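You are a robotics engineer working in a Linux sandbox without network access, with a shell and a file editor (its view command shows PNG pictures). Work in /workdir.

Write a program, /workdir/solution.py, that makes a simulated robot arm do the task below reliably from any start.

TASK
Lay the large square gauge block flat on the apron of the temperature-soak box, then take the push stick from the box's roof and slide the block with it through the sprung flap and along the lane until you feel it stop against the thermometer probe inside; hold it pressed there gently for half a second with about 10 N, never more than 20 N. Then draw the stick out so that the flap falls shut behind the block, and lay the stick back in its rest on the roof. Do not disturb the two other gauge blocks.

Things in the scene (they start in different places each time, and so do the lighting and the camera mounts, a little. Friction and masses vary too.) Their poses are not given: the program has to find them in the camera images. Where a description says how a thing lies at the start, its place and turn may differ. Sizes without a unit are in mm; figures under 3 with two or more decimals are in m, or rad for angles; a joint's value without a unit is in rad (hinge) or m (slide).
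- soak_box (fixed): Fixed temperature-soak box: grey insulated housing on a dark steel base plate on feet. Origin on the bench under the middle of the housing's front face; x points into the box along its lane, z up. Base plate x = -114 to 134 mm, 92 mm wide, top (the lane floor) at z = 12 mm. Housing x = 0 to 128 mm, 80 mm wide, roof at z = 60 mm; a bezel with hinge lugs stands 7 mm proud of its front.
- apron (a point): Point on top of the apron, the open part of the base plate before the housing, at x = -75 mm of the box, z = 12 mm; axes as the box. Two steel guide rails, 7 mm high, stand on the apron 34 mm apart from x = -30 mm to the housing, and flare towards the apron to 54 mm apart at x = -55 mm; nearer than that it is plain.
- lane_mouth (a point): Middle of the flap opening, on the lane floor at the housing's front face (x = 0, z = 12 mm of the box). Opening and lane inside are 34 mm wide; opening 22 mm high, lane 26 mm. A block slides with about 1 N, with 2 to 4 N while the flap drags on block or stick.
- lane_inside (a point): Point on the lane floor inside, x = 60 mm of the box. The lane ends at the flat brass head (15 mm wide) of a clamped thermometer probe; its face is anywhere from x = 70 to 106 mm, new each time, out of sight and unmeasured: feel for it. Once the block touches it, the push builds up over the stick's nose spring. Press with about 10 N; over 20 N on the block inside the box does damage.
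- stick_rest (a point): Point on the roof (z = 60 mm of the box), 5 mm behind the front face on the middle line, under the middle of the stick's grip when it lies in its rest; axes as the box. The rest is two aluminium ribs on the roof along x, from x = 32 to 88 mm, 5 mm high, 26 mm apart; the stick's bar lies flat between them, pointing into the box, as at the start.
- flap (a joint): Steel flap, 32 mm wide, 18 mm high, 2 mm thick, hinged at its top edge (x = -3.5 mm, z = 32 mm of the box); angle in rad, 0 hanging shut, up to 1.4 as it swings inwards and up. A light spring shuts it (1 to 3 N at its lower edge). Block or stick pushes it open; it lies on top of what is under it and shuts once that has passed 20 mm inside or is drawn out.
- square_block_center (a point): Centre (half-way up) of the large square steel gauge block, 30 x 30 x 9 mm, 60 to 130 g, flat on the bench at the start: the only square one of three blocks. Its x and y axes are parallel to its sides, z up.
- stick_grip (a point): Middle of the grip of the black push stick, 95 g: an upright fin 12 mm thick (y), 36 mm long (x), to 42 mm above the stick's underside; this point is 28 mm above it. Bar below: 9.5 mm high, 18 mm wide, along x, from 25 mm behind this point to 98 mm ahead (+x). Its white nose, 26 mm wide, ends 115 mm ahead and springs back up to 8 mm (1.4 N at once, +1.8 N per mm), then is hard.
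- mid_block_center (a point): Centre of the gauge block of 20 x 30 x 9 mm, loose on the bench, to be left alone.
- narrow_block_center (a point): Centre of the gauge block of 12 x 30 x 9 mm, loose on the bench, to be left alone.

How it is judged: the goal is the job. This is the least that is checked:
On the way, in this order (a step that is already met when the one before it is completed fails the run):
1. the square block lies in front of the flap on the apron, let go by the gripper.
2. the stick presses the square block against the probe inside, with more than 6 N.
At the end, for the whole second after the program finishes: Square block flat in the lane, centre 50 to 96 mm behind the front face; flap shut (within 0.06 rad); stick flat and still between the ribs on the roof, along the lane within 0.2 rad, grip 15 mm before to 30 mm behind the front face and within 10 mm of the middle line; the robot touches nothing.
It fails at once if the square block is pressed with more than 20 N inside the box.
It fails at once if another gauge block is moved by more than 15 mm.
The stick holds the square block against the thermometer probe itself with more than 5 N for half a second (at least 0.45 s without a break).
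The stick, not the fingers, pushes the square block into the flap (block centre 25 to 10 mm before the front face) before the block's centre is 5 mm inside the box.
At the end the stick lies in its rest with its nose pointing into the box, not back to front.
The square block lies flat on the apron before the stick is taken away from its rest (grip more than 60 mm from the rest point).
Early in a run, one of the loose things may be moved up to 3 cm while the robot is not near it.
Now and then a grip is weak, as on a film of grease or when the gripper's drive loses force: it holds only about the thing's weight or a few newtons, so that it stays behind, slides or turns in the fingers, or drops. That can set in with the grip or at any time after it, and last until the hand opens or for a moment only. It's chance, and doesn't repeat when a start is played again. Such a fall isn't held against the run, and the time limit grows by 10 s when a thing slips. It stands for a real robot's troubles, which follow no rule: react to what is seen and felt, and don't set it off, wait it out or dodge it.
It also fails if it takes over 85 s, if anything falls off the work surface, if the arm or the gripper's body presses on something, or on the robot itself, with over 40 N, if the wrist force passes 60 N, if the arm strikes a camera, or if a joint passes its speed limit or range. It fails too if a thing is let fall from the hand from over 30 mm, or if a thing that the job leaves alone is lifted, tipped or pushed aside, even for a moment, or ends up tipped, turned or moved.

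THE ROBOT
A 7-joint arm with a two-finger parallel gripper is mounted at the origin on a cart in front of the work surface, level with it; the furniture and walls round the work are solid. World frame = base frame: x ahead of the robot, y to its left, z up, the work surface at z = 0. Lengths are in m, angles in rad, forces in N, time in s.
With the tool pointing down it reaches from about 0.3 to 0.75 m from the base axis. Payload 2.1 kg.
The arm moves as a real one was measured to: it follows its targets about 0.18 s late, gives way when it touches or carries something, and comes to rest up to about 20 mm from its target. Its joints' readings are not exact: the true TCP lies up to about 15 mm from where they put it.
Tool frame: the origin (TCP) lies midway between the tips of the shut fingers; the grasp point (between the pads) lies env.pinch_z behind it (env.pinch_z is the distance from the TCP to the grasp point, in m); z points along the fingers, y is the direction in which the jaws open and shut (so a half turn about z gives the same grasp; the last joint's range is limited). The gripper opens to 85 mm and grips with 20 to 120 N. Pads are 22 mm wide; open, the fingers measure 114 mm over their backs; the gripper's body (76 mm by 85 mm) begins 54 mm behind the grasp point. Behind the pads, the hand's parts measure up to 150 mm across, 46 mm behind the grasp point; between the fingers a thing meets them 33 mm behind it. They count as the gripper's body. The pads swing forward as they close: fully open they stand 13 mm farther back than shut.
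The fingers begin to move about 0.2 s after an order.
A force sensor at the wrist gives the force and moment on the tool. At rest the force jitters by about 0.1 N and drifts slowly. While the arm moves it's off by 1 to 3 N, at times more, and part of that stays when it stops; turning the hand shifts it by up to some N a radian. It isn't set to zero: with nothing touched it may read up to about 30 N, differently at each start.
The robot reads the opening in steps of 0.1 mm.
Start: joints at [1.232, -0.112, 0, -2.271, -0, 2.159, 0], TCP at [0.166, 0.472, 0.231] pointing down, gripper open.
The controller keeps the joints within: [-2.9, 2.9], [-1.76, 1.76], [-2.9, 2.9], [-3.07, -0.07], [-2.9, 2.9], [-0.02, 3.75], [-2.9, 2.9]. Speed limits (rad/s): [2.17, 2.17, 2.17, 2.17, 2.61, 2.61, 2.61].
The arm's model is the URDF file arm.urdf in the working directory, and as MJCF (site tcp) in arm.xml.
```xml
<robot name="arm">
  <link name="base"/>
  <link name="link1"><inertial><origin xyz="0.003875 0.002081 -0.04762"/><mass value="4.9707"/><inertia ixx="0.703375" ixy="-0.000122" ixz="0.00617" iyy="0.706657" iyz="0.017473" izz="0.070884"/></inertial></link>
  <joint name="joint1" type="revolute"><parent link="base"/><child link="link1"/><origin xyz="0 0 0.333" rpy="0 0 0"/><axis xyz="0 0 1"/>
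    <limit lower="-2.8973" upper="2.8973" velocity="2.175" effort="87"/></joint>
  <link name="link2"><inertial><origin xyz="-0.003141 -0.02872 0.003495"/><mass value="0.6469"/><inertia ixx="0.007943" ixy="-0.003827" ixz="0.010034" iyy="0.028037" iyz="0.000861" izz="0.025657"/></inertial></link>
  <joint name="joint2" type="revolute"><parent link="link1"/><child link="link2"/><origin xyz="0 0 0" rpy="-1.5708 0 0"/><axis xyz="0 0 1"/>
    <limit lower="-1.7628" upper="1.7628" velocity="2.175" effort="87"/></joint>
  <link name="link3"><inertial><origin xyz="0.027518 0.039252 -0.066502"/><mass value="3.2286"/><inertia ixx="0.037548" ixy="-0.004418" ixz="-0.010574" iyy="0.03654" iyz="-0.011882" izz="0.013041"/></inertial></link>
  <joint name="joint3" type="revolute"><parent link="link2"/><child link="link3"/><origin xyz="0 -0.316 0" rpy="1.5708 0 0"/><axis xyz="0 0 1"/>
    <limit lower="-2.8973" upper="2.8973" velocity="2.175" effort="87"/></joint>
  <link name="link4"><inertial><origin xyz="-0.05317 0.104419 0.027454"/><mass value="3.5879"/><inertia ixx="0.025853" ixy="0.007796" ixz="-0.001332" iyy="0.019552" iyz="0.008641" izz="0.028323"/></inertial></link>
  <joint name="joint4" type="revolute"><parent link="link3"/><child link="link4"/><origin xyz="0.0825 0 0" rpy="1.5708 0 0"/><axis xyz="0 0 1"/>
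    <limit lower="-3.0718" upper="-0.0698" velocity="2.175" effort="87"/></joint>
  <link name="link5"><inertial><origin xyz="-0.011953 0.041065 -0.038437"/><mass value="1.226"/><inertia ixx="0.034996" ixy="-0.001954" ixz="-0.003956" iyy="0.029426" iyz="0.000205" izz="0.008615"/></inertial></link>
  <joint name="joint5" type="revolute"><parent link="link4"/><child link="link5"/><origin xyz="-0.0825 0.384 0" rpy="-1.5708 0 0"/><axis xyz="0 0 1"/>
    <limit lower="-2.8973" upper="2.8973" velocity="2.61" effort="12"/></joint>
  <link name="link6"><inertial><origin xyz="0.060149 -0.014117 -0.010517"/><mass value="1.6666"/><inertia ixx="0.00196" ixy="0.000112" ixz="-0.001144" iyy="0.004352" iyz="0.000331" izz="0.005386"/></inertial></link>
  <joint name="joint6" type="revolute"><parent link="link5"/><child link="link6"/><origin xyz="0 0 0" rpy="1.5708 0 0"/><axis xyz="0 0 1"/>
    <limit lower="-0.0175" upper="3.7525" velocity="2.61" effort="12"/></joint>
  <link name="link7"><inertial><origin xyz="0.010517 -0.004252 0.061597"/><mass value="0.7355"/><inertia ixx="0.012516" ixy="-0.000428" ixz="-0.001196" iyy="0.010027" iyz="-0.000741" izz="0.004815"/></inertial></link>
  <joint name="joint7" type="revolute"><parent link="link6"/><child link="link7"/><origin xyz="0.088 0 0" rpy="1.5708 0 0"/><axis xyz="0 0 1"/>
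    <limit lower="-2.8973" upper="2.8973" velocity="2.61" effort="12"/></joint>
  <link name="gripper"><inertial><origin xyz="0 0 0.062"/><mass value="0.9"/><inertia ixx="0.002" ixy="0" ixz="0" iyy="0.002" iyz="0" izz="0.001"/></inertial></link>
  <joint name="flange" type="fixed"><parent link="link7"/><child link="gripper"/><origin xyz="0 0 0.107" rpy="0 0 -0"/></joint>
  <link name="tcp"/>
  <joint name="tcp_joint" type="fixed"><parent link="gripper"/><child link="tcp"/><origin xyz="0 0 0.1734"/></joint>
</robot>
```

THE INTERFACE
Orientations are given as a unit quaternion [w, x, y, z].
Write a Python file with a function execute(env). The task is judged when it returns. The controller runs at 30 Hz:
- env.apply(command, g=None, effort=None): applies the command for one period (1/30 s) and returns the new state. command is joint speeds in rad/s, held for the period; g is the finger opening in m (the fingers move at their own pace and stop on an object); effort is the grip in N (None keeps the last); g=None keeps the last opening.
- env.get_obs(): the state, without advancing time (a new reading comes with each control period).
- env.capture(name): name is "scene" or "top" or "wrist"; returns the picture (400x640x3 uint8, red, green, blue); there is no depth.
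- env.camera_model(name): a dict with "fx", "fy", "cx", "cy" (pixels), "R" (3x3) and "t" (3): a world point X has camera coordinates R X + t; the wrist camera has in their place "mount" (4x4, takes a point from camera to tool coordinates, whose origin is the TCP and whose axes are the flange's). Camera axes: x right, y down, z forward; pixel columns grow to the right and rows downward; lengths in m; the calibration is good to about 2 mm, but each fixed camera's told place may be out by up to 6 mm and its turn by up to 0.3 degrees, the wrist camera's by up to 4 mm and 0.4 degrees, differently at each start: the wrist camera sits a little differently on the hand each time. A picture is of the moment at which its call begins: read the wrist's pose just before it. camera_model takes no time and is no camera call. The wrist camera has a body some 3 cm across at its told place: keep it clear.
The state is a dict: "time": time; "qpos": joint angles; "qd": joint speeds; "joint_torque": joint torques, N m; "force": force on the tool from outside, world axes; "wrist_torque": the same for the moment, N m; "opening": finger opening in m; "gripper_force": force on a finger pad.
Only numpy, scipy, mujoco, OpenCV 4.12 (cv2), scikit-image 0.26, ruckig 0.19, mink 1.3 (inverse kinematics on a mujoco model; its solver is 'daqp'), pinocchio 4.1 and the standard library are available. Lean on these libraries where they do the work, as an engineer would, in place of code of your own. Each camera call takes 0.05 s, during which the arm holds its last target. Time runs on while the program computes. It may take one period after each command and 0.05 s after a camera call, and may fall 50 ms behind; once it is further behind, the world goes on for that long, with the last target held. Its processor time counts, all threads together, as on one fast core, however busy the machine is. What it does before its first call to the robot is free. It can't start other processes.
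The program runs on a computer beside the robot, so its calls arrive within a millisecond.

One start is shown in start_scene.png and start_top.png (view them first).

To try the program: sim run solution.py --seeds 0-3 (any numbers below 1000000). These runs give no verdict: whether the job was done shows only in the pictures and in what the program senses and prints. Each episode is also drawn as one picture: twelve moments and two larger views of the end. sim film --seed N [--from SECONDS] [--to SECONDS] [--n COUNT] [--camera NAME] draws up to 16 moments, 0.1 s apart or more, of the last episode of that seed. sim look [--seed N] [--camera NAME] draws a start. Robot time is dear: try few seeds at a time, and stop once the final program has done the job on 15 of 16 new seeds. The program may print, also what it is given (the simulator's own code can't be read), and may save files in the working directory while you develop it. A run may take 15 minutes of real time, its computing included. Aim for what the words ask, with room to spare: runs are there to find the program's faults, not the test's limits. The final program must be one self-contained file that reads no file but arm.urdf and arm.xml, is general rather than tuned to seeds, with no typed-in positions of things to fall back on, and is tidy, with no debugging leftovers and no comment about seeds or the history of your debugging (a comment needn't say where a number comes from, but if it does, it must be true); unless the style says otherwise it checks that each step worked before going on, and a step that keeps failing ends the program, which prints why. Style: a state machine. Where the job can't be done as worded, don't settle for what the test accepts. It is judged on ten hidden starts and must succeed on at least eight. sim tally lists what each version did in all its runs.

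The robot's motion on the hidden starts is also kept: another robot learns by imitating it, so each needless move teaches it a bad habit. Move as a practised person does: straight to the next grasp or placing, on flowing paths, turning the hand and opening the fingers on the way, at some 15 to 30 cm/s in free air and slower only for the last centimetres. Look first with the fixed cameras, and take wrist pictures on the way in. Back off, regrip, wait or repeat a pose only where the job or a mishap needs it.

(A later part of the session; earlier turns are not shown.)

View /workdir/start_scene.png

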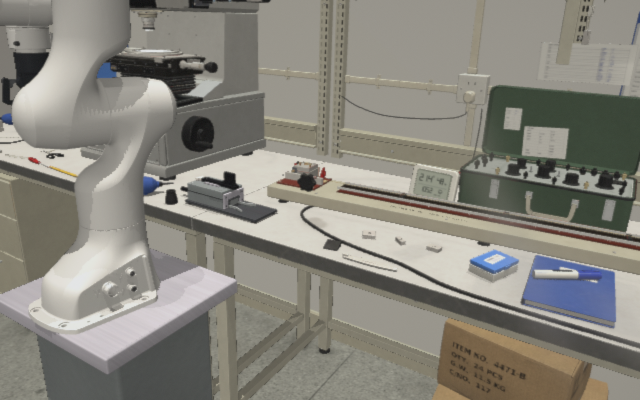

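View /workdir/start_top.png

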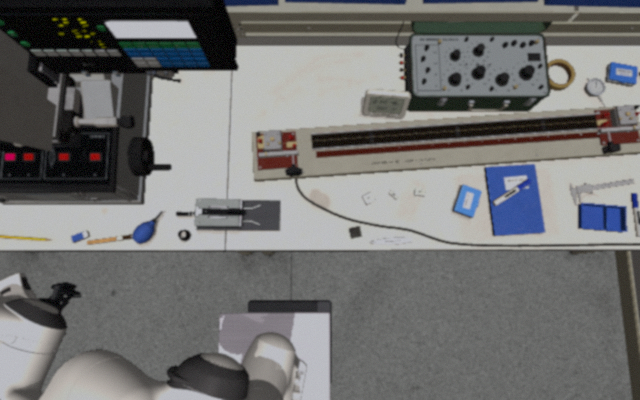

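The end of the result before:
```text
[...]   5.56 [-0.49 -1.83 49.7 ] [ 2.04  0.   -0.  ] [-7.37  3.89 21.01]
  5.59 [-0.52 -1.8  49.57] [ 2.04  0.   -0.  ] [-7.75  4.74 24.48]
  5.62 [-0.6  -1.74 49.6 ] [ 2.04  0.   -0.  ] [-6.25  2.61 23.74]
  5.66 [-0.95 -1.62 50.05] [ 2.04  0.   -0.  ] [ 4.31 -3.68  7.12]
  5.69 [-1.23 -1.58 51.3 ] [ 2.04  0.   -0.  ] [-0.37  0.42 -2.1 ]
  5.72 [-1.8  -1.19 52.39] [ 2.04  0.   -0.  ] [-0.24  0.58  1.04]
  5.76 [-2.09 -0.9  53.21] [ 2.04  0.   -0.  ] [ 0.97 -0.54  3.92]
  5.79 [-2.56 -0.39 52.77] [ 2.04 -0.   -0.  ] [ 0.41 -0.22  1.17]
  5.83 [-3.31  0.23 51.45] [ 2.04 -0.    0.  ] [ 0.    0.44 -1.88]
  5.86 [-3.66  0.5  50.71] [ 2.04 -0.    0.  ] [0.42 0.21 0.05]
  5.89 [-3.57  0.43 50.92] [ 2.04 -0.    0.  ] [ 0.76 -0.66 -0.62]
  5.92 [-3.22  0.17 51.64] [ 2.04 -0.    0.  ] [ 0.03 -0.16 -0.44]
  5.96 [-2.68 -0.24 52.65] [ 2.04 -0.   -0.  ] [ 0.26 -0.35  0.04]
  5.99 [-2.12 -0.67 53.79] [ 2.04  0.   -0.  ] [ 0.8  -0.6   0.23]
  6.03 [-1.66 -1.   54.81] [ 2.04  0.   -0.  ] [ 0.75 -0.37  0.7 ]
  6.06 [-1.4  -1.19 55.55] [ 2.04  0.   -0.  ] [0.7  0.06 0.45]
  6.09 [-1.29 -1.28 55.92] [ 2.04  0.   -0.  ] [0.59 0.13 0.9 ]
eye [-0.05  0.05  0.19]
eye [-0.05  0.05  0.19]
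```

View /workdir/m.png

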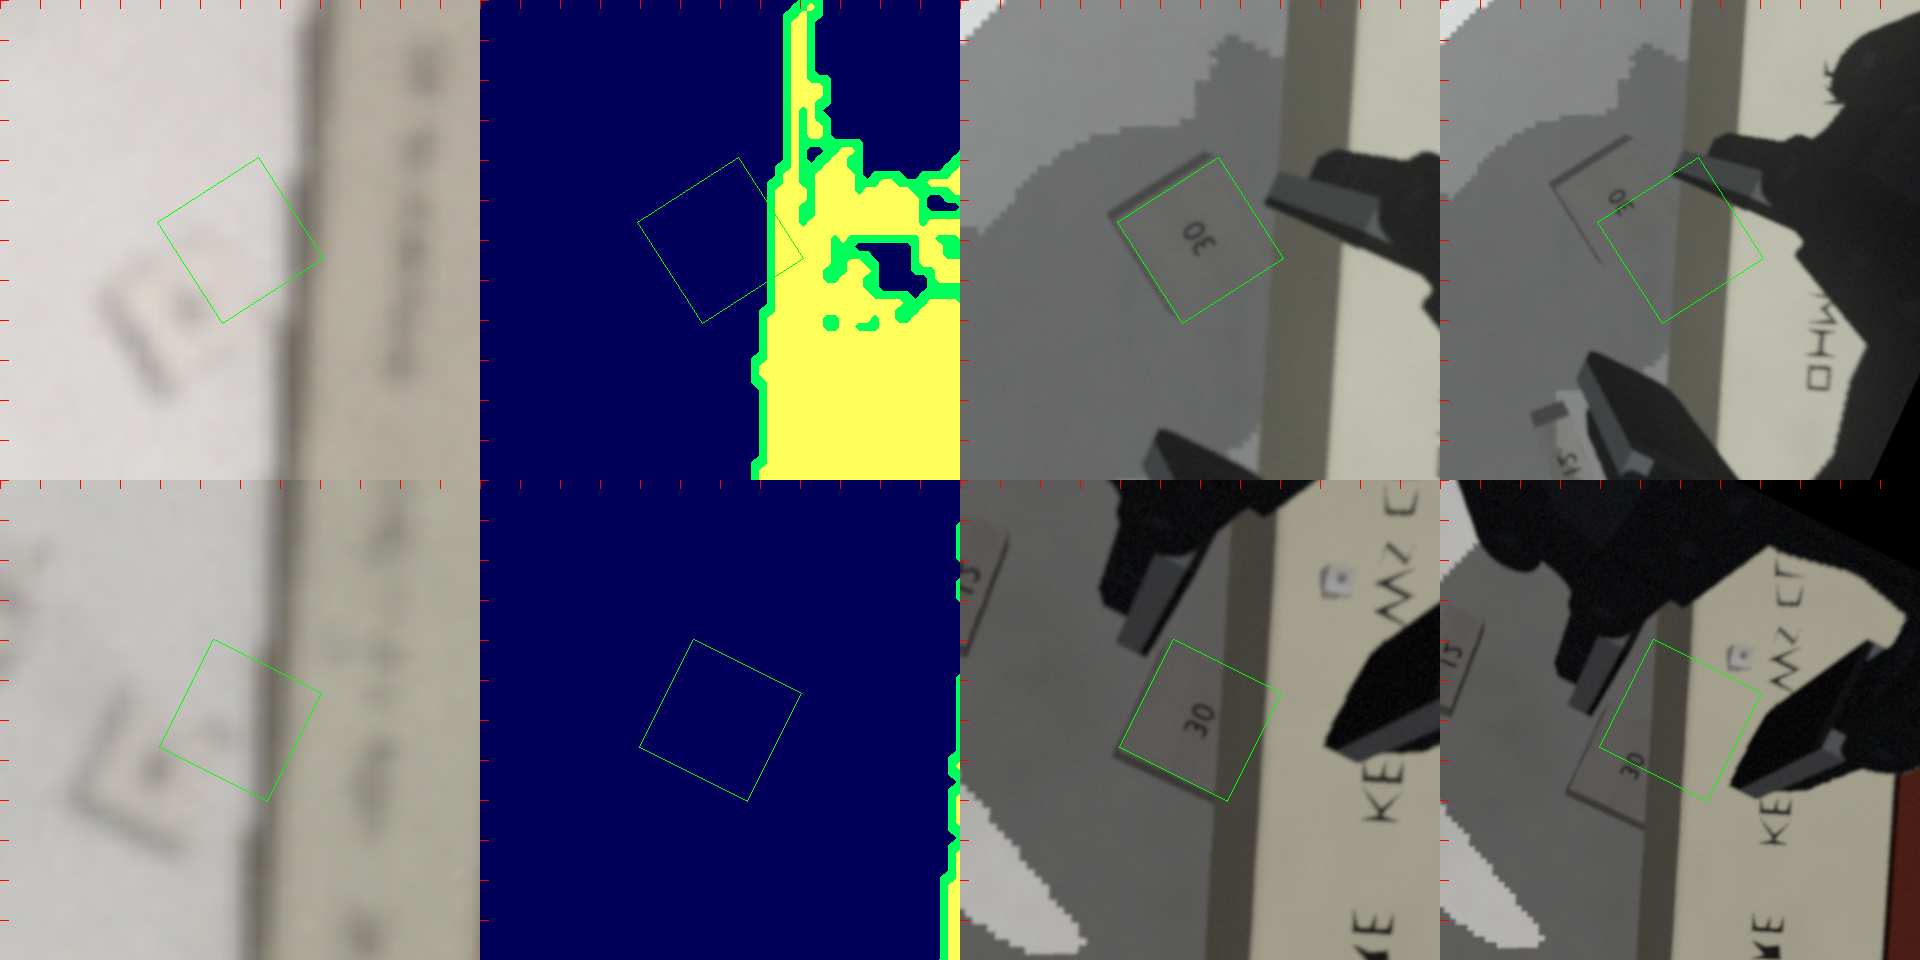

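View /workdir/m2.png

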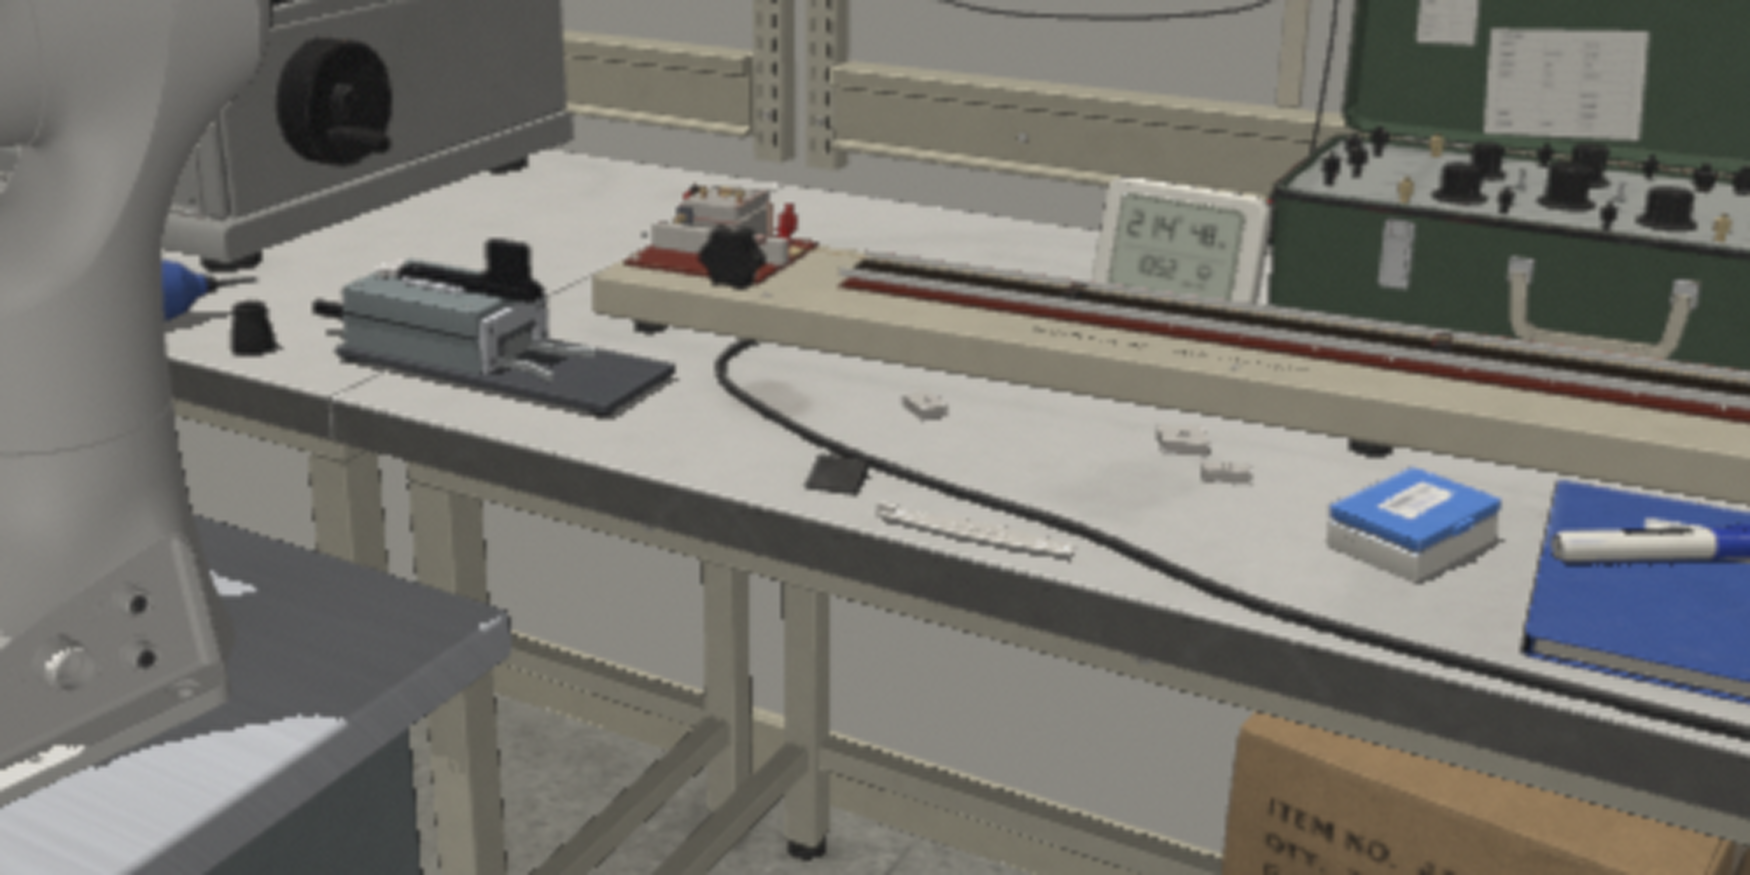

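```bash
cd /workdir; ls d | tr '\n' ' ' | cut -c1-1500; echo; cat tfeat.py; cat ed.py
```

```text
p0.pkl p1.pkl r1.pkl r15.pkl r20.pkl r35.pkl r4.pkl r44.pkl r45.pkl r61.pkl r66.pkl r70.pkl r8.pkl s_15.pkl s_20.pkl s_4.pkl s_6.pkl s_8.pkl s_9.pkl sides.pkl tops.pkl truth.pkl 

from twr import *
import os
c,l,p=pickle.load(open('d/p1.pkl','rb')); ref=p[1][2]; cam0=Camera(c['scene'])
sift=cv2.SIFT_create(contrastThreshold=.02); mask=np.zeros((400,640),np.uint8); cv2.fillPoly(mask,[np.array([[270,190],[640,245],[640,335],[280,235]])],1)
k0,d0=sift.detectAndCompute(cv2.resize(ref,None,fx=2,fy=2),cv2.resize(mask,None,fx=2,fy=2))
def warp(img):
    k,dd=sift.detectAndCompute(cv2.resize(img,None,fx=2,fy=2),None); ms=[a for a,b in cv2.BFMatcher().knnMatch(d0,dd,2) if a.distance<.8*b.distance]
    A,_=cv2.estimateAffinePartial2D(np.array([k[a.trainIdx].pt for a in ms])/2,np.array([k0[a.queryIdx].pt for a in ms])/2,ransacReprojThreshold=2); return cv2.warpAffine(img,A,(640,400),flags=cv2.INTER_CUBIC)
if not os.path.exists('d/sides.pkl'): pickle.dump([warp(cv2.imread(f'looks/scene_{s}.png')[...,::-1].copy()) for s in range(72)],open('d/sides.pkl','wb'))
D=pickle.load(open('d/tops.pkl','rb')); S=pickle.load(open('d/sides.pkl','rb')); G=pickle.load(open('d/truth.pkl','rb'))
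import twr; twr.SW=0; R=[]
for s,(i,P) in enumerate(D):
    F=find_blocks(BenchMap(i,Camera(c['top'],P),.009),S[s],cam0); R.append(np.array([(f[0],f[3],norm(f[1]-G[s])<.018,*f[1]) for f in F]))
print(np.percentile([r[r[:,2]>0][0,1] for r in R],[0,5,25,50,75]),np.percentile([r[r[:,2]==0][0,1] for r in R],[25,50,75,95,100]))
for w in (0,1,2,3,4,6):
    m=np.array([(r[:,0]+w*r[:,1])[r[:,2]>0].max()-(r[:,0]+w*r[:,1])[r[:,2]==0].max() for r in R]); o=np.argsort(m)[:7]; print(w,o,m[o])
def sub(f,*pairs):
    s=open(f).read()
    for a,b in pairs:
        assert a in s,a
        s=s.replace(a,b)
    open(f,'w').write(s)
```

```bash
cd /workdir; cat > v3.py <<'E'
from twr import *
c,l,p=pickle.load(open('d/p1.pkl','rb'))
D=pickle.load(open('d/tops.pkl','rb')); G=pickle.load(open('d/truth.pkl','rb'))
dist=[];out=[];st=[]
for s,(i,P) in enumerate(D):
    cam=Camera(c['top'],P); b=BenchMap(i,cam,.009)
    col=cam.rectify(i.astype(np.float32),b.corner,b.STEP,b.SIZE)+1
    near=col[b.in_reach][::7]; col/=np.median(near[near.sum(1)>np.percentile(near.sum(1),75)],axis=0)
    sm=blur(col,1.); tint=abs(np.log(sm[...,0]/sm[...,2]))
    cell=np.rint((G[s]-b.corner[:2])/b.STEP).astype(int)
    row=b.shade[cell[1]-3:cell[1]+4].mean(0); k=cell[0]+9+np.argmax(row[cell[0]+9:]<.78)
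    dist.append((k-cell[0])*2)
    st.append((np.median(tint[cell[1]-3:cell[1]+4,k+4:k+12]),np.median(b.shade[cell[1]-3:cell[1]+4,k+4:k+12]),row[k:k+5].min(),np.percentile(tint[cell[1]-15:cell[1]+15,cell[0]-15:cell[0]+7],95),np.percentile(b.shade[cell[1]-15:cell[1]+15,cell[0]-15:cell[0]+7],10)))
print(np.sort(dist)); print(np.argsort(dist)[:16]); print(np.percentile(st,[0,10,50,90,100],axis=0).round(3).T*100)
E
OMP_NUM_THREADS=1 python v3.py
```

```text
[ 22  22  22  24  24  26  28  36  36  38  38  42  44  46  46  46  48  50  52  52  52  54  54  56  56  60  60  64  64  66  66  66  68  68  68  70  70  72  72  74  76  76
  76  76  80  82  82  82  86  86  88  88  88  90  90  92  92  92  94  98 102 104 108 112 114 114 116 116 126 136 136 160]
[61 44 66 59 50 35 15 26  9 31 23 12 41 32 70 52]
[[ 4.   9.3 13.9 15.5 21.3]
 [72.9 74.4 81.  87.2 89.3]
 [43.6 47.2 53.5 59.3 71. ]
 [ 0.4  0.8  3.2  3.8  7.3]
 [71.6 79.1 87.5 91.4 94.1]]
```

```bash
cd /workdir; cat > v4.py <<'E'
from show import *
out=[]
for s in (66,35,44,15,61,1,4,8,20,45,70):
    c,l,p=load(s)
    w=[x for x in p if x['n']=='wrist' and 3.3<x['o']['time']<5.8]
    x=w[len(w)//2]; im=blur(cv2.resize(x['im'],None,fx=.5,fy=.5,interpolation=cv2.INTER_AREA).astype(np.float32),.7)+4
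    t=np.log(im[...,0]/im[...,2]); g=im.mean(2)
    ref=np.median(t[g>np.percentile(g,60)]); print(s,ref,np.percentile(g,[10,50,90]))
    v=cv2.applyColorMap(np.clip(128+(t)*500,0,255).astype(np.uint8),cv2.COLORMAP_JET)
    out.append(np.hstack([(im[...,::-1]-4).astype(np.uint8),v]))
out.append(out[0]*0)
cv2.imwrite('m.png',np.vstack([np.hstack(out[i:i+3]) for i in range(0,12,3)]))
E
OMP_NUM_THREADS=1 python v4.py
```

View /workdir/m.png

```text
66 -0.0065586604 [ 32.55 134.29 220.63]
35 0.026356297 [ 16.61  94.33 177.28]
44 0.02773541 [ 22.82 145.41 168.45]
15 -0.012047721 [ 24.85 130.64 173.71]
61 -0.022369687 [ 30.95 134.66 213.86]
1 0.053627603 [ 33.69 169.86 178.01]
4 -0.011636586 [ 25.32 126.92 189.9 ]
8 0.04431078 [ 21.49 134.7  215.92]
20 -0.000677189 [ 28.44 126.94 145.91]
45 0.005906212 [ 17.26 141.7  150.52]
70 -0.033730827 [ 31.9  133.77 186.14]
```

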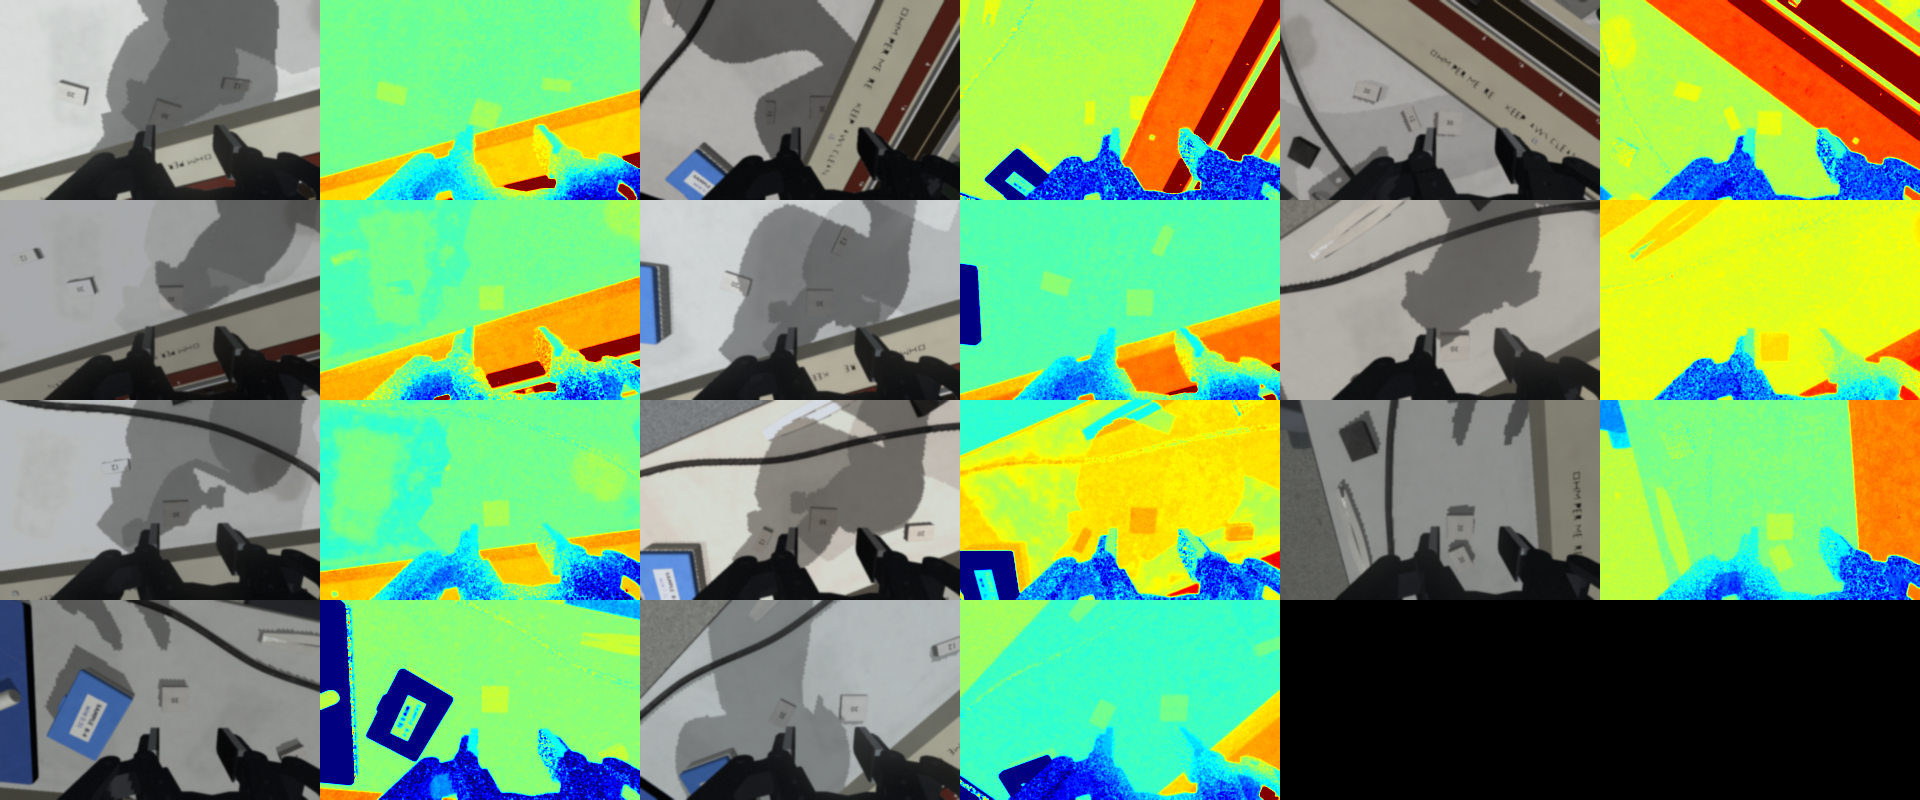

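```bash
cd /workdir; cp -r src src_v1; cat > e1.py <<'E'
from ed import sub
open('src/d_label.py','a').write('''
class ClutterView:
    """What a wrist picture tells about the room round the block: bench and blocks are grey, tall things are coloured."""
    SHRINK = 4

    def __init__(self, shot, camera, tool, block):
        self.camera = camera
        colour = cv2.resize(shot.image, None, fx=1 / self.SHRINK, fy=1 / self.SHRINK, interpolation=cv2.INTER_AREA) + 4.0
        hidden = (colour.mean(2) < 45).astype(np.uint8)
        for polygon in shot.hand(camera, tool):
            cv2.fillConvexPoly(hidden, np.rint(self.cell(polygon)).astype(np.int32), 1)
        self.known = cv2.erode(1 - hidden, np.ones((3, 3), np.uint8))
        tint = np.log(colour[..., 0] / colour[..., 2]).astype(np.float32)
        grey = np.median(sample(tint, self.cell(camera.project(carry(block, corners(BLOCK) * [0.2, 0.2, 0])))))
        coloured = abs(tint - grey) > 0.09
        # What the hand hides is taken to be like the nearest thing in sight.
        coloured = coloured[tuple(distance_transform_edt(1 - self.known, return_distances=False, return_indices=True))]
        self.clearance = signed_distance(cv2.morphologyEx(coloured.astype(np.uint8), cv2.MORPH_OPEN, np.ones((4, 4), np.uint8)))

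    def cell(self, pixels):
        return (pixels + 0.5) / self.SHRINK - 0.5

    def room(self, points):
        """Least distance from each point to the clutter; minus infinity where the picture does not tell."""
        pixels, depth = self.camera.project(points), points @ self.camera.P[2, :3] + self.camera.P[2, 3]
        room = sample(self.clearance, self.cell(pixels)) * self.SHRINK * depth / self.camera.K[0, 0]
        return np.where(in_picture(pixels) & (sample(self.known, self.cell(pixels)) > 0), room, -np.inf)


''')
sub('src/a_head.py',("from scipy.spatial","from scipy.ndimage import distance_transform_edt\nfrom scipy.spatial"),
("def blur(image",'''def signed_distance(mask):
    """Distance of each cell from the mask's border, negative inside."""
    mask = mask.astype(np.uint8)
    return np.minimum(cv2.distanceTransform(1 - mask, cv2.DIST_L2, 3), 1e3) - cv2.distanceTransform(mask, cv2.DIST_L2, 3)


def blur(image'''))
sub('src/b_top.py',('''self.STEP * np.dstack([cv2.distanceTransform(1 - mask, cv2.DIST_L2, 3) - cv2.distanceTransform(mask, cv2.DIST_L2, 3)
                                                for mask in (low.astype(np.uint8), tall)])''','self.STEP * np.dstack([signed_distance(low), signed_distance(tall)])'))
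s=open('src/f_job.py').read()
a=s.index('    def plan_grasp'); b=s.index('    def block_is_placed')
s=s[:a]+'''    def needs_pull(self, lean):
        """The block cannot be set on the apron with the hand leaning far, least of all towards the housing."""
        return (lean < -0.3) | (lean > 0.15)

    def plan_grasp(self, turn_cost):
        """Choose the grip on the square block that keeps the hand clear of everything round it.

        Plain grips are preferred: upright, centred, wide open and near the present heading.
        """
        T = self.scene.pose["block"]
        headings = self.grasp.heading + wrap(angles(T)[0] - self.grasp.heading, np.pi / 2) + np.arange(-2, 3) * np.pi / 2
        headings = headings[abs(headings - np.arctan2(T[1, 3], T[0, 3]) - np.pi) < 2.6]
        heading, lean, shift, opening = (axis.ravel() for axis in np.meshgrid(
            headings, [-0.3, -0.15, 0, 0.15, 0.45, 0.7], np.array([-4, 0, 4, 8]) * MM, [self.OPENING, self.TIGHT_OPENING]))
        pull = self.needs_pull(lean)
        ahead = np.c_[np.cos(heading), np.sin(heading), 0 * heading][:, None]
        finger = FINGER + np.multiply.outer(opening / 2, [[0, 1, 0]])
        points = np.concatenate([finger, finger * [1, -1, 1]], axis=1)
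        points = points @ Rotation.from_euler("ZY", np.c_[heading, lean]).as_matrix().transpose(0, 2, 1)
        points += [*T[:2, 3], self.TIP_CLEARANCE] + shift[:, None, None] * ahead + 9 * MM * abs(lean)[:, None, None] * UP
        low = np.tile(FINGER[:, 2] < BLOCK_HEIGHT, 2)
        tips, upper = points[:, low], points[:, ~low]
        tips = np.concatenate([tips, tips + self.PULL_OUT * pull[:, None, None] * ahead], axis=1)

        # The wrist pictures tell the room more exactly than the top camera, which therefore must leave more.
        room = np.max([view.room(upper) for view in self.views] + [np.full(upper.shape[:2], -np.inf)], axis=0)
        room = np.where(np.isfinite(room), room + 5 * MM, self.bench.room(upper[..., :2])[..., 1])
        room = np.where(upper[..., 2] < CLUTTER_HEIGHT, room, 1).min(1)
        cost = np.clip(self.wanted_room - room, 0, 0.04) * (2 if self.views else 0.5)
        cost += 0.5 * np.clip(self.wanted_room - self.bench.room(tips[..., :2])[..., 0].min(1), 0, 0.025)
        for name, other in self.others.items():
            outside = abs(carry(inv(other), tips)[..., :2]) - [BLOCK_SIDE / 2, BLOCK_WIDTH[name] / 2]
            gap = (norm(np.maximum(outside, 0), axis=2) + np.minimum(outside.max(2), 0)).min(1)
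            cost += 2 * np.maximum(5 * MM - gap, 0)
        cost += (turn_cost * abs(heading - self.grasp.heading) + 12 * MM * abs(lean) + 3 * MM * abs(lean - self.grasp.lean)
                 + 0.3 * abs(shift) + 1.5 * MM * (opening < self.OPENING) + 6 * MM * pull)
        cost[(shift > 4 * MM) & ~pull] = np.inf
        k = cost.argmin()
        self.grasp = Grasp(heading[k], lean[k], shift[k], opening[k])
        self.debug = room[k], cost[k]  #DBG

    def block_grasp(self, height):
        """Hand pose for the chosen grip, drawn back along the fingers to this height above the block's underside."""
        (heading, lean, shift, _), T = self.grasp, self.scene.pose["block"]
        xy = T[:2, 3] + (shift + height * np.tan(lean)) * np.array([np.cos(heading), np.sin(heading)])
        return np.r_[xy, T[2, 3] - BLOCK_HEIGHT + height + 9 * MM * abs(lean), heading, lean, 0]

'''+s[b:]
open('src/f_job.py','w').write(s)
sub('src/f_job.py',
("(8, 14, 8), (19.5, 1, 39), (19.5, 14, 39), (14, 32, 45))]) * MM","(8, 14, 8), (13, 0, 20), (13, 14, 20),\n                                         (19.5, 1, 39), (19.5, 14, 39), (14, 32, 45))]) * MM"),
("self.grasp, self.wanted_room, self.others = None, 7 * MM, {}","self.grasp, self.wanted_room, self.others, self.views = None, 7 * MM, {}, []"),
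("    STICK_GRASP =","    PULL_OUT = 35 * MM\n    STICK_GRASP ="))
E
python e1.py; cat > v5.py <<'E'
from show import *
exec(open('src/e_arm.py').read()+open('src/f_job.py').read())
for s in (66,35,44,15,61,1,4,8,20,45,70):
    c,l,p=load(s); J=Job.__new__(Job); J.labels=Labels(); J.scene=Scene(c['wrist']); J.others={}; J.views=[]; J.wanted_room=7*MM
    J.bench=BenchMap(p[0]['im'],Camera(c['top']),.009)
    w=[x for x in p if x['n']=='wrist' and 3.3<x['o']['time']<6]
    J.scene.pose=dict(w[0]['pose']); J.grasp=Grasp(angles(w[0]['pose']['box'])[0]+1,0,0,.045); J.plan_grasp(2*MM); print(s,'top',np.array(J.grasp)*[1,1,1e3,1e3],np.array(J.debug)*1e3)
    for x,y in list(zip(w,w[1:]))[:4]:
        if 'block' in y['in_hand']: break
        J.scene.joints=y['joints']; J.scene.pose=dict(y['pose']); sh=Shot(x['im'],x['o']); t=time.process_time()
        J.views.append(ClutterView(sh,J.scene.camera(sh.q),J.scene.tool(sh.q),J.scene.pose['block'])); J.plan_grasp(4*MM)
        print('    ',np.array(J.grasp)*[1,1,1e3,1e3],np.array(J.debug)*1e3,'%.3f'%(time.process_time()-t))
E
OMP_NUM_THREADS=1 python v5.py
```

```text
66 top [ 2.62  0.15  4.   38.  ] [-7.77 13.27]
     [ 2.58  0.7   8.   38.  ] [-0.6  40.57] 0.003
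     [ 2.57  0.    0.   45.  ] [12.53 10.02] 0.003
     [ 2.57  0.    0.   45.  ] [12.65  7.96] 0.003
     [ 2.58  0.    0.   45.  ] [12.3   7.91] 0.004
35 top [ 1.96  0.    0.   45.  ] [23.22  1.24]
     [ 2.04  0.   -4.   38.  ] [6.03 4.94] 0.003
     [ 2.03  0.    4.   38.  ] [7.7  2.73] 0.003
     [ 2.04  0.    4.   38.  ] [7.88 2.74] 0.003
44 top [ 3.8   0.15  4.   45.  ] [-8.26 14.34]
     [ 3.87  0.15  4.   38.  ] [ 3.22 12.33] 0.003
     [ 3.82  0.15  4.   38.  ] [4.48 9.71] 0.003
     [ 3.81  0.15  4.   38.  ] [5.31 7.95] 0.003
15 top [ 2.88  0.15  4.   45.  ] [4.66 5.66]
     [ 2.88  0.15  4.   38.  ] [7.76 4.5 ] 0.003
     [ 2.82  0.    4.   45.  ] [31.    2.85] 0.003
     [ 2.85  0.    4.   45.  ] [32.16  1.62] 0.003
61 top [ 2.88  0.15  4.   45.  ] [3.28 6.01]
     [ 2.89  0.    0.   45.  ] [12.36  0.51] 0.003
     [ 2.88  0.    0.   45.  ] [15.    0.06] 0.003
     [ 2.87  0.    0.   45.  ] [14.7   0.03] 0.003
1 top [ 2.62  0.    0.   45.  ] [35.93  0.06]
     [ 2.62  0.    0.   45.  ] [35.93  0.  ] 0.003
     [ 2.62  0.    0.   45.  ] [35.93  0.  ] 0.003
     [ 2.62  0.   -4.   45.  ] [7.64 1.21] 0.003
     [ 2.62  0.   -4.   45.  ] [7.64 1.2 ] 0.003
4 top [ 3.01  0.    0.   45.  ] [28.53  1.26]
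     [ 3.09  0.    0.   45.  ] [8.36 0.31] 0.003
     [ 3.09  0.    0.   45.  ] [15.95  0.  ] 0.003
     [ 3.11  0.    0.   45.  ] [15.33  0.07] 0.003
8 top [ 2.75  0.    0.   45.  ] [72.76  0.42]
     [ 2.75  0.    0.   45.  ] [64.39  0.  ] 0.003
     [ 2.75  0.    0.   45.  ] [64.39  0.  ] 0.003
     [ 2.69  0.    0.   45.  ] [55.21  0.23] 0.004
     [ 2.69  0.    0.   45.  ] [55.15  0.01] 0.004
20 top [ 3.01  0.    0.   45.  ] [54.32  1.06]
     [ 3.01  0.    0.   45.  ] [49.47  0.  ] 0.003
     [ 3.01  0.    0.   45.  ] [60.78  0.01] 0.003
     [ 3.01  0.    0.   45.  ] [62.25  0.  ] 0.003
     [ 3.02  0.    0.   45.  ] [62.66  0.04] 0.003
45 top [ 3.27  0.    0.   45.  ] [20.17  1.46]
     [ 1.76  0.    0.   45.  ] [26.23  6.06] 0.003
     [ 1.75  0.    0.   45.  ] [30.5   0.03] 0.004
     [ 1.75  0.    0.   45.  ] [32.42  0.01] 0.004
     [ 1.74  0.    0.   45.  ] [32.81  0.04] 0.004
70 top [ 2.36  0.    0.   45.  ] [42.09  0.46]
     [ 2.42  0.    0.   45.  ] [19.88  0.24] 0.003
     [ 2.41  0.    0.   45.  ] [19.52  0.01] 0.003
     [ 2.41  0.    0.   45.  ] [19.34  0.03] 0.003
     [ 2.4  0.   0.  45. ] [19.28  0.01] 0.004
```

```bash
cd /workdir; cat >> v5.py <<'E'
        if s in (66,35,1,15):
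            V=J.views[-1]; im=x['im'][...,::-1].copy(); big=lambda m:cv2.resize(m.astype(np.uint8),(640,400),interpolation=0)>0
            im[big(V.clearance<0),2]=200; im[big(V.known==0),0]=160
            T=J.scene.pose['block']; g=J.grasp; f=FINGER+[0,g.opening/2,0]; P=np.vstack([f,f*[1,-1,1]]); P=carry(frame([*T[:2,3],.003],g.heading,g.lean),P+[g.shift,0,0])
            for q in V.camera.project(P): cv2.circle(im,tuple(q.astype(int)),3,(0,255,0),-1)
            OUT.append(cv2.resize(im,None,fx=.75,fy=.75))
OUT+=[OUT[0]*0]*(-len(OUT)%4); cv2.imwrite('m.png',np.vstack([np.hstack(OUT[i:i+4]) for i in range(0,len(OUT),4)]))
E
sed -i '2a OUT=[]' v5.py; OMP_NUM_THREADS=1 python v5.py >/dev/null
```

View /workdir/m.png

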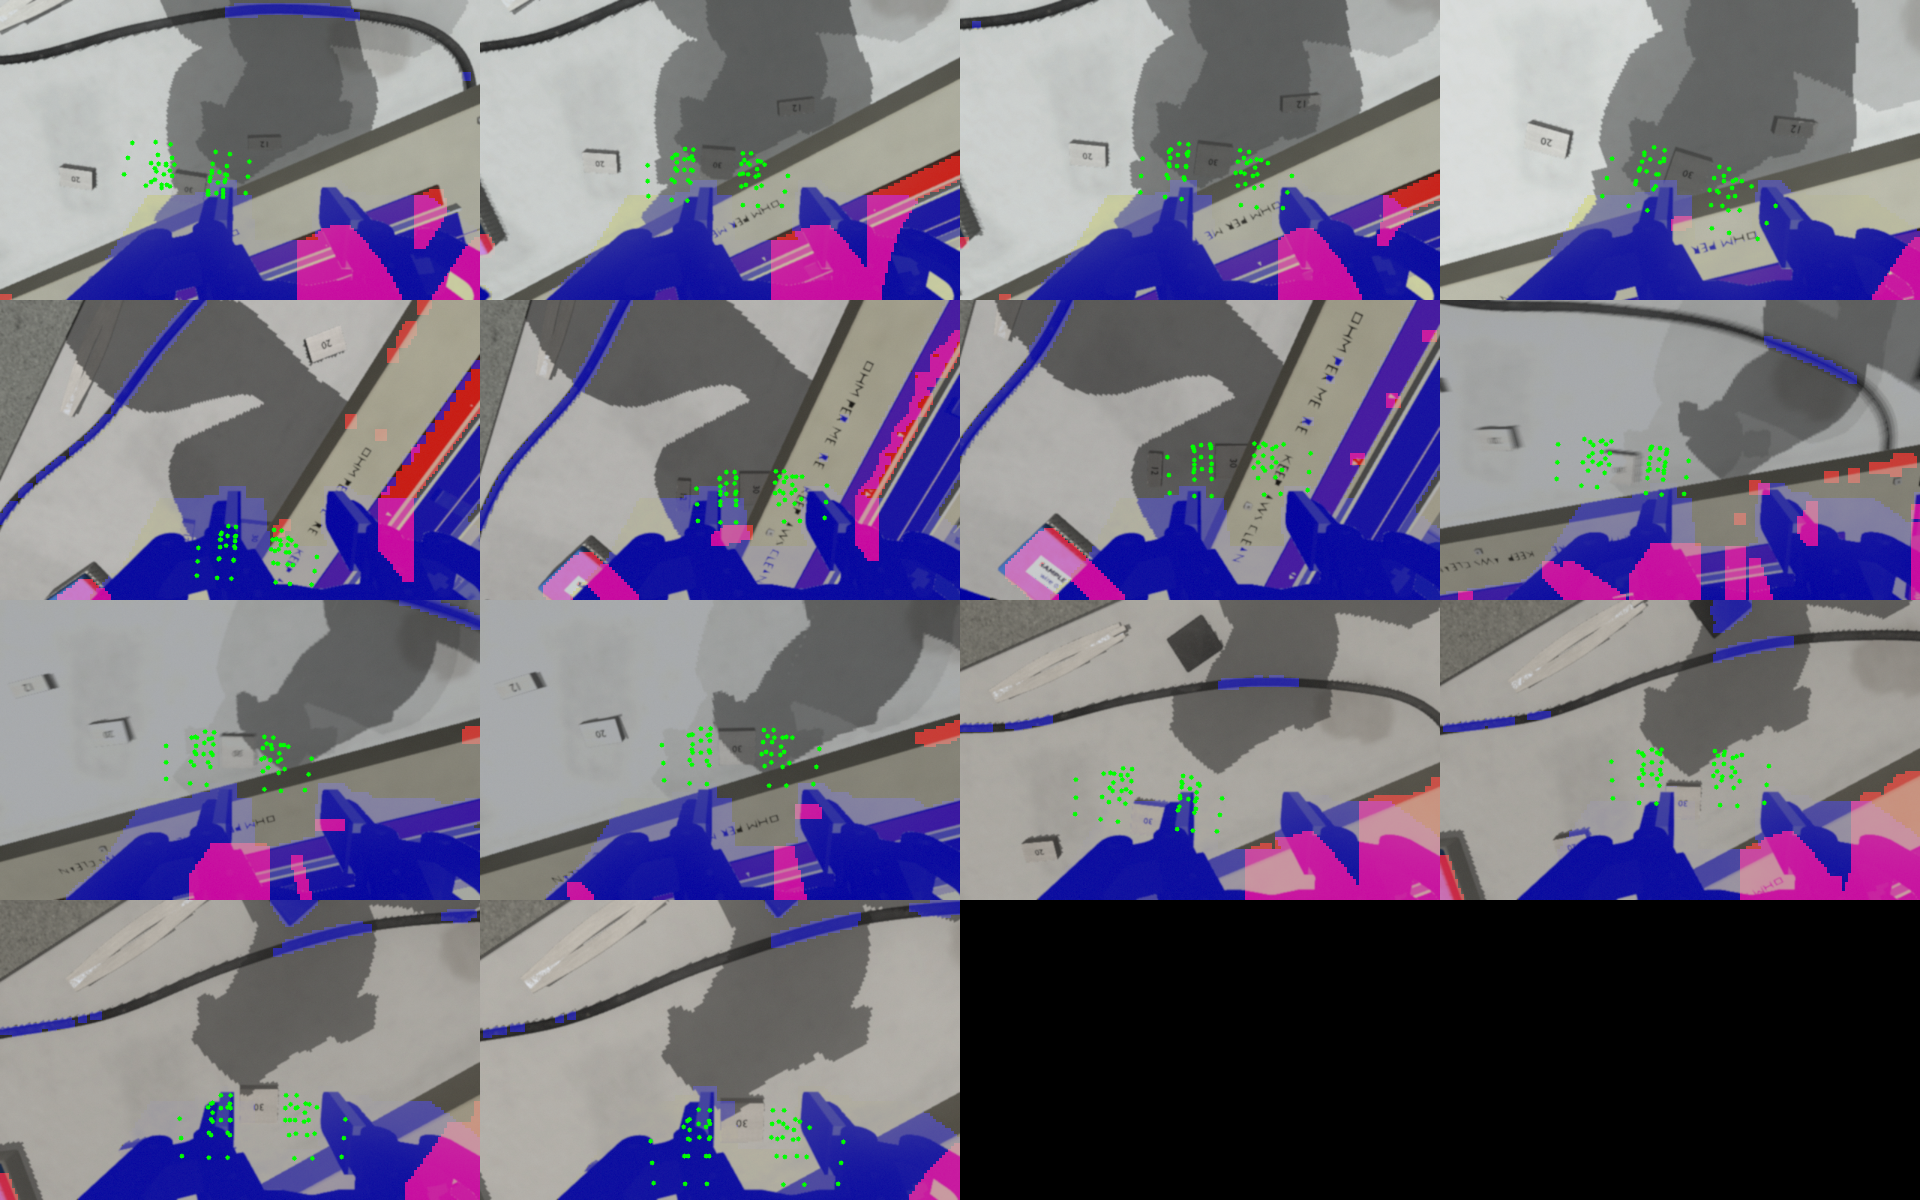

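```bash
cd /workdir; python - <<'E'
from ed import sub
sub('src/d_label.py',("""        grey = np.median(sample(tint, self.cell(camera.project(carry(block, corners(BLOCK) * [0.2, 0.2, 0])))))
        coloured = abs(tint - grey) > 0.09
""","""        steel = np.median(sample(tint, self.cell(camera.project(carry(block, corners(BLOCK) * [0.2, 0.2, 0])))))
        bench = np.median(np.r_[steel, tint[(self.known > 0) & (abs(tint - steel) < 0.06)]])
        coloured = abs(tint - bench) > 0.075
"""))
E
OMP_NUM_THREADS=1 python v5.py
```

View /workdir/m.png

```text
66 top [ 2.62  0.15  4.   38.  ] [-7.77 13.27]
     [ 2.58  0.7   8.   38.  ] [-0.6  40.57] 0.003
     [ 2.57  0.7   8.   38.  ] [-1.92 41.53] 0.003
     [ 2.57  0.7   8.   38.  ] [-2.09 41.9 ] 0.003
     [ 2.58  0.7   8.   38.  ] [-1.55 40.76] 0.003
35 top [ 1.96  0.    0.   45.  ] [23.22  1.24]
     [ 0.47 -0.3   0.   45.  ] [ 8.44 10.49] 0.003
     [ 0.46 -0.3  -4.   45.  ] [-3.5  25.83] 0.003
     [ 0.47 -0.3   0.   45.  ] [-4.69 27.01] 0.003
44 top [ 3.8   0.15  4.   45.  ] [-8.26 14.34]
     [ 3.87  0.15  4.   38.  ] [ 3.22 12.33] 0.003
     [ 3.82  0.15  4.   38.  ] [4.48 9.71] 0.003
     [ 3.81  0.15  4.   38.  ] [5.31 7.95] 0.003
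15 top [ 2.88  0.15  4.   45.  ] [4.66 5.66]
     [ 2.88  0.45  0.   45.  ] [ 8.02 12.3 ] 0.003
     [ 2.82  0.45  8.   45.  ] [ 7.68 14.04] 0.003
     [ 2.85  0.45  8.   45.  ] [ 8.65 13.91] 0.003
61 top [ 2.88  0.15  4.   45.  ] [3.28 6.01]
     [ 2.89  0.    4.   45.  ] [9.54 1.71] 0.003
     [ 2.88  0.    4.   45.  ] [8.74 1.26] 0.003
     [ 2.87  0.    4.   45.  ] [8.41 1.23] 0.003
1 top [ 2.62  0.    0.   45.  ] [35.93  0.06]
     [ 2.62  0.    0.   45.  ] [35.93  0.  ] 0.003
     [ 2.62  0.    0.   45.  ] [35.93  0.  ] 0.003
     [ 2.62  0.   -4.   45.  ] [7.64 1.21] 0.003
     [ 2.62  0.   -4.   45.  ] [7.64 1.2 ] 0.003
4 top [ 3.01  0.    0.   45.  ] [28.53  1.26]
     [ 3.09  0.    0.   45.  ] [8.36 0.31] 0.003
     [ 3.09  0.    0.   45.  ] [9.06 0.  ] 0.003
     [ 3.11  0.    0.   45.  ] [9.63 0.07] 0.003
8 top [ 2.75  0.    0.   45.  ] [72.76  0.42]
     [ 2.75  0.    0.   45.  ] [64.39  0.  ] 0.003
     [ 2.75  0.    0.   45.  ] [64.39  0.  ] 0.003
     [ 2.69  0.    0.   45.  ] [55.21  0.23] 0.003
     [ 2.69  0.    0.   45.  ] [55.15  0.01] 0.003
20 top [ 3.01  0.    0.   45.  ] [54.32  1.06]
     [ 3.01  0.    0.   45.  ] [49.43  0.  ] 0.003
     [ 3.01  0.    0.   45.  ] [53.24  0.01] 0.003
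     [ 3.01  0.    0.   45.  ] [53.24  0.  ] 0.003
     [ 3.02  0.    0.   45.  ] [53.63  0.04] 0.003
45 top [ 3.27  0.    0.   45.  ] [20.17  1.46]
     [ 1.76  0.    0.   45.  ] [27.34  6.06] 0.003
     [ 1.75  0.    0.   45.  ] [30.5   0.03] 0.003
     [ 1.75  0.    0.   45.  ] [32.42  0.01] 0.003
     [ 1.74  0.    0.   45.  ] [32.81  0.04] 0.004
70 top [ 2.36  0.    0.   45.  ] [42.09  0.46]
     [ 2.42  0.    0.   45.  ] [19.88  0.24] 0.003
     [ 2.41  0.    0.   45.  ] [9.83 0.01] 0.003
     [ 2.41  0.    0.   45.  ] [10.07  0.03] 0.003
     [ 2.4  0.   0.  45. ] [10.05  0.01] 0.003
```

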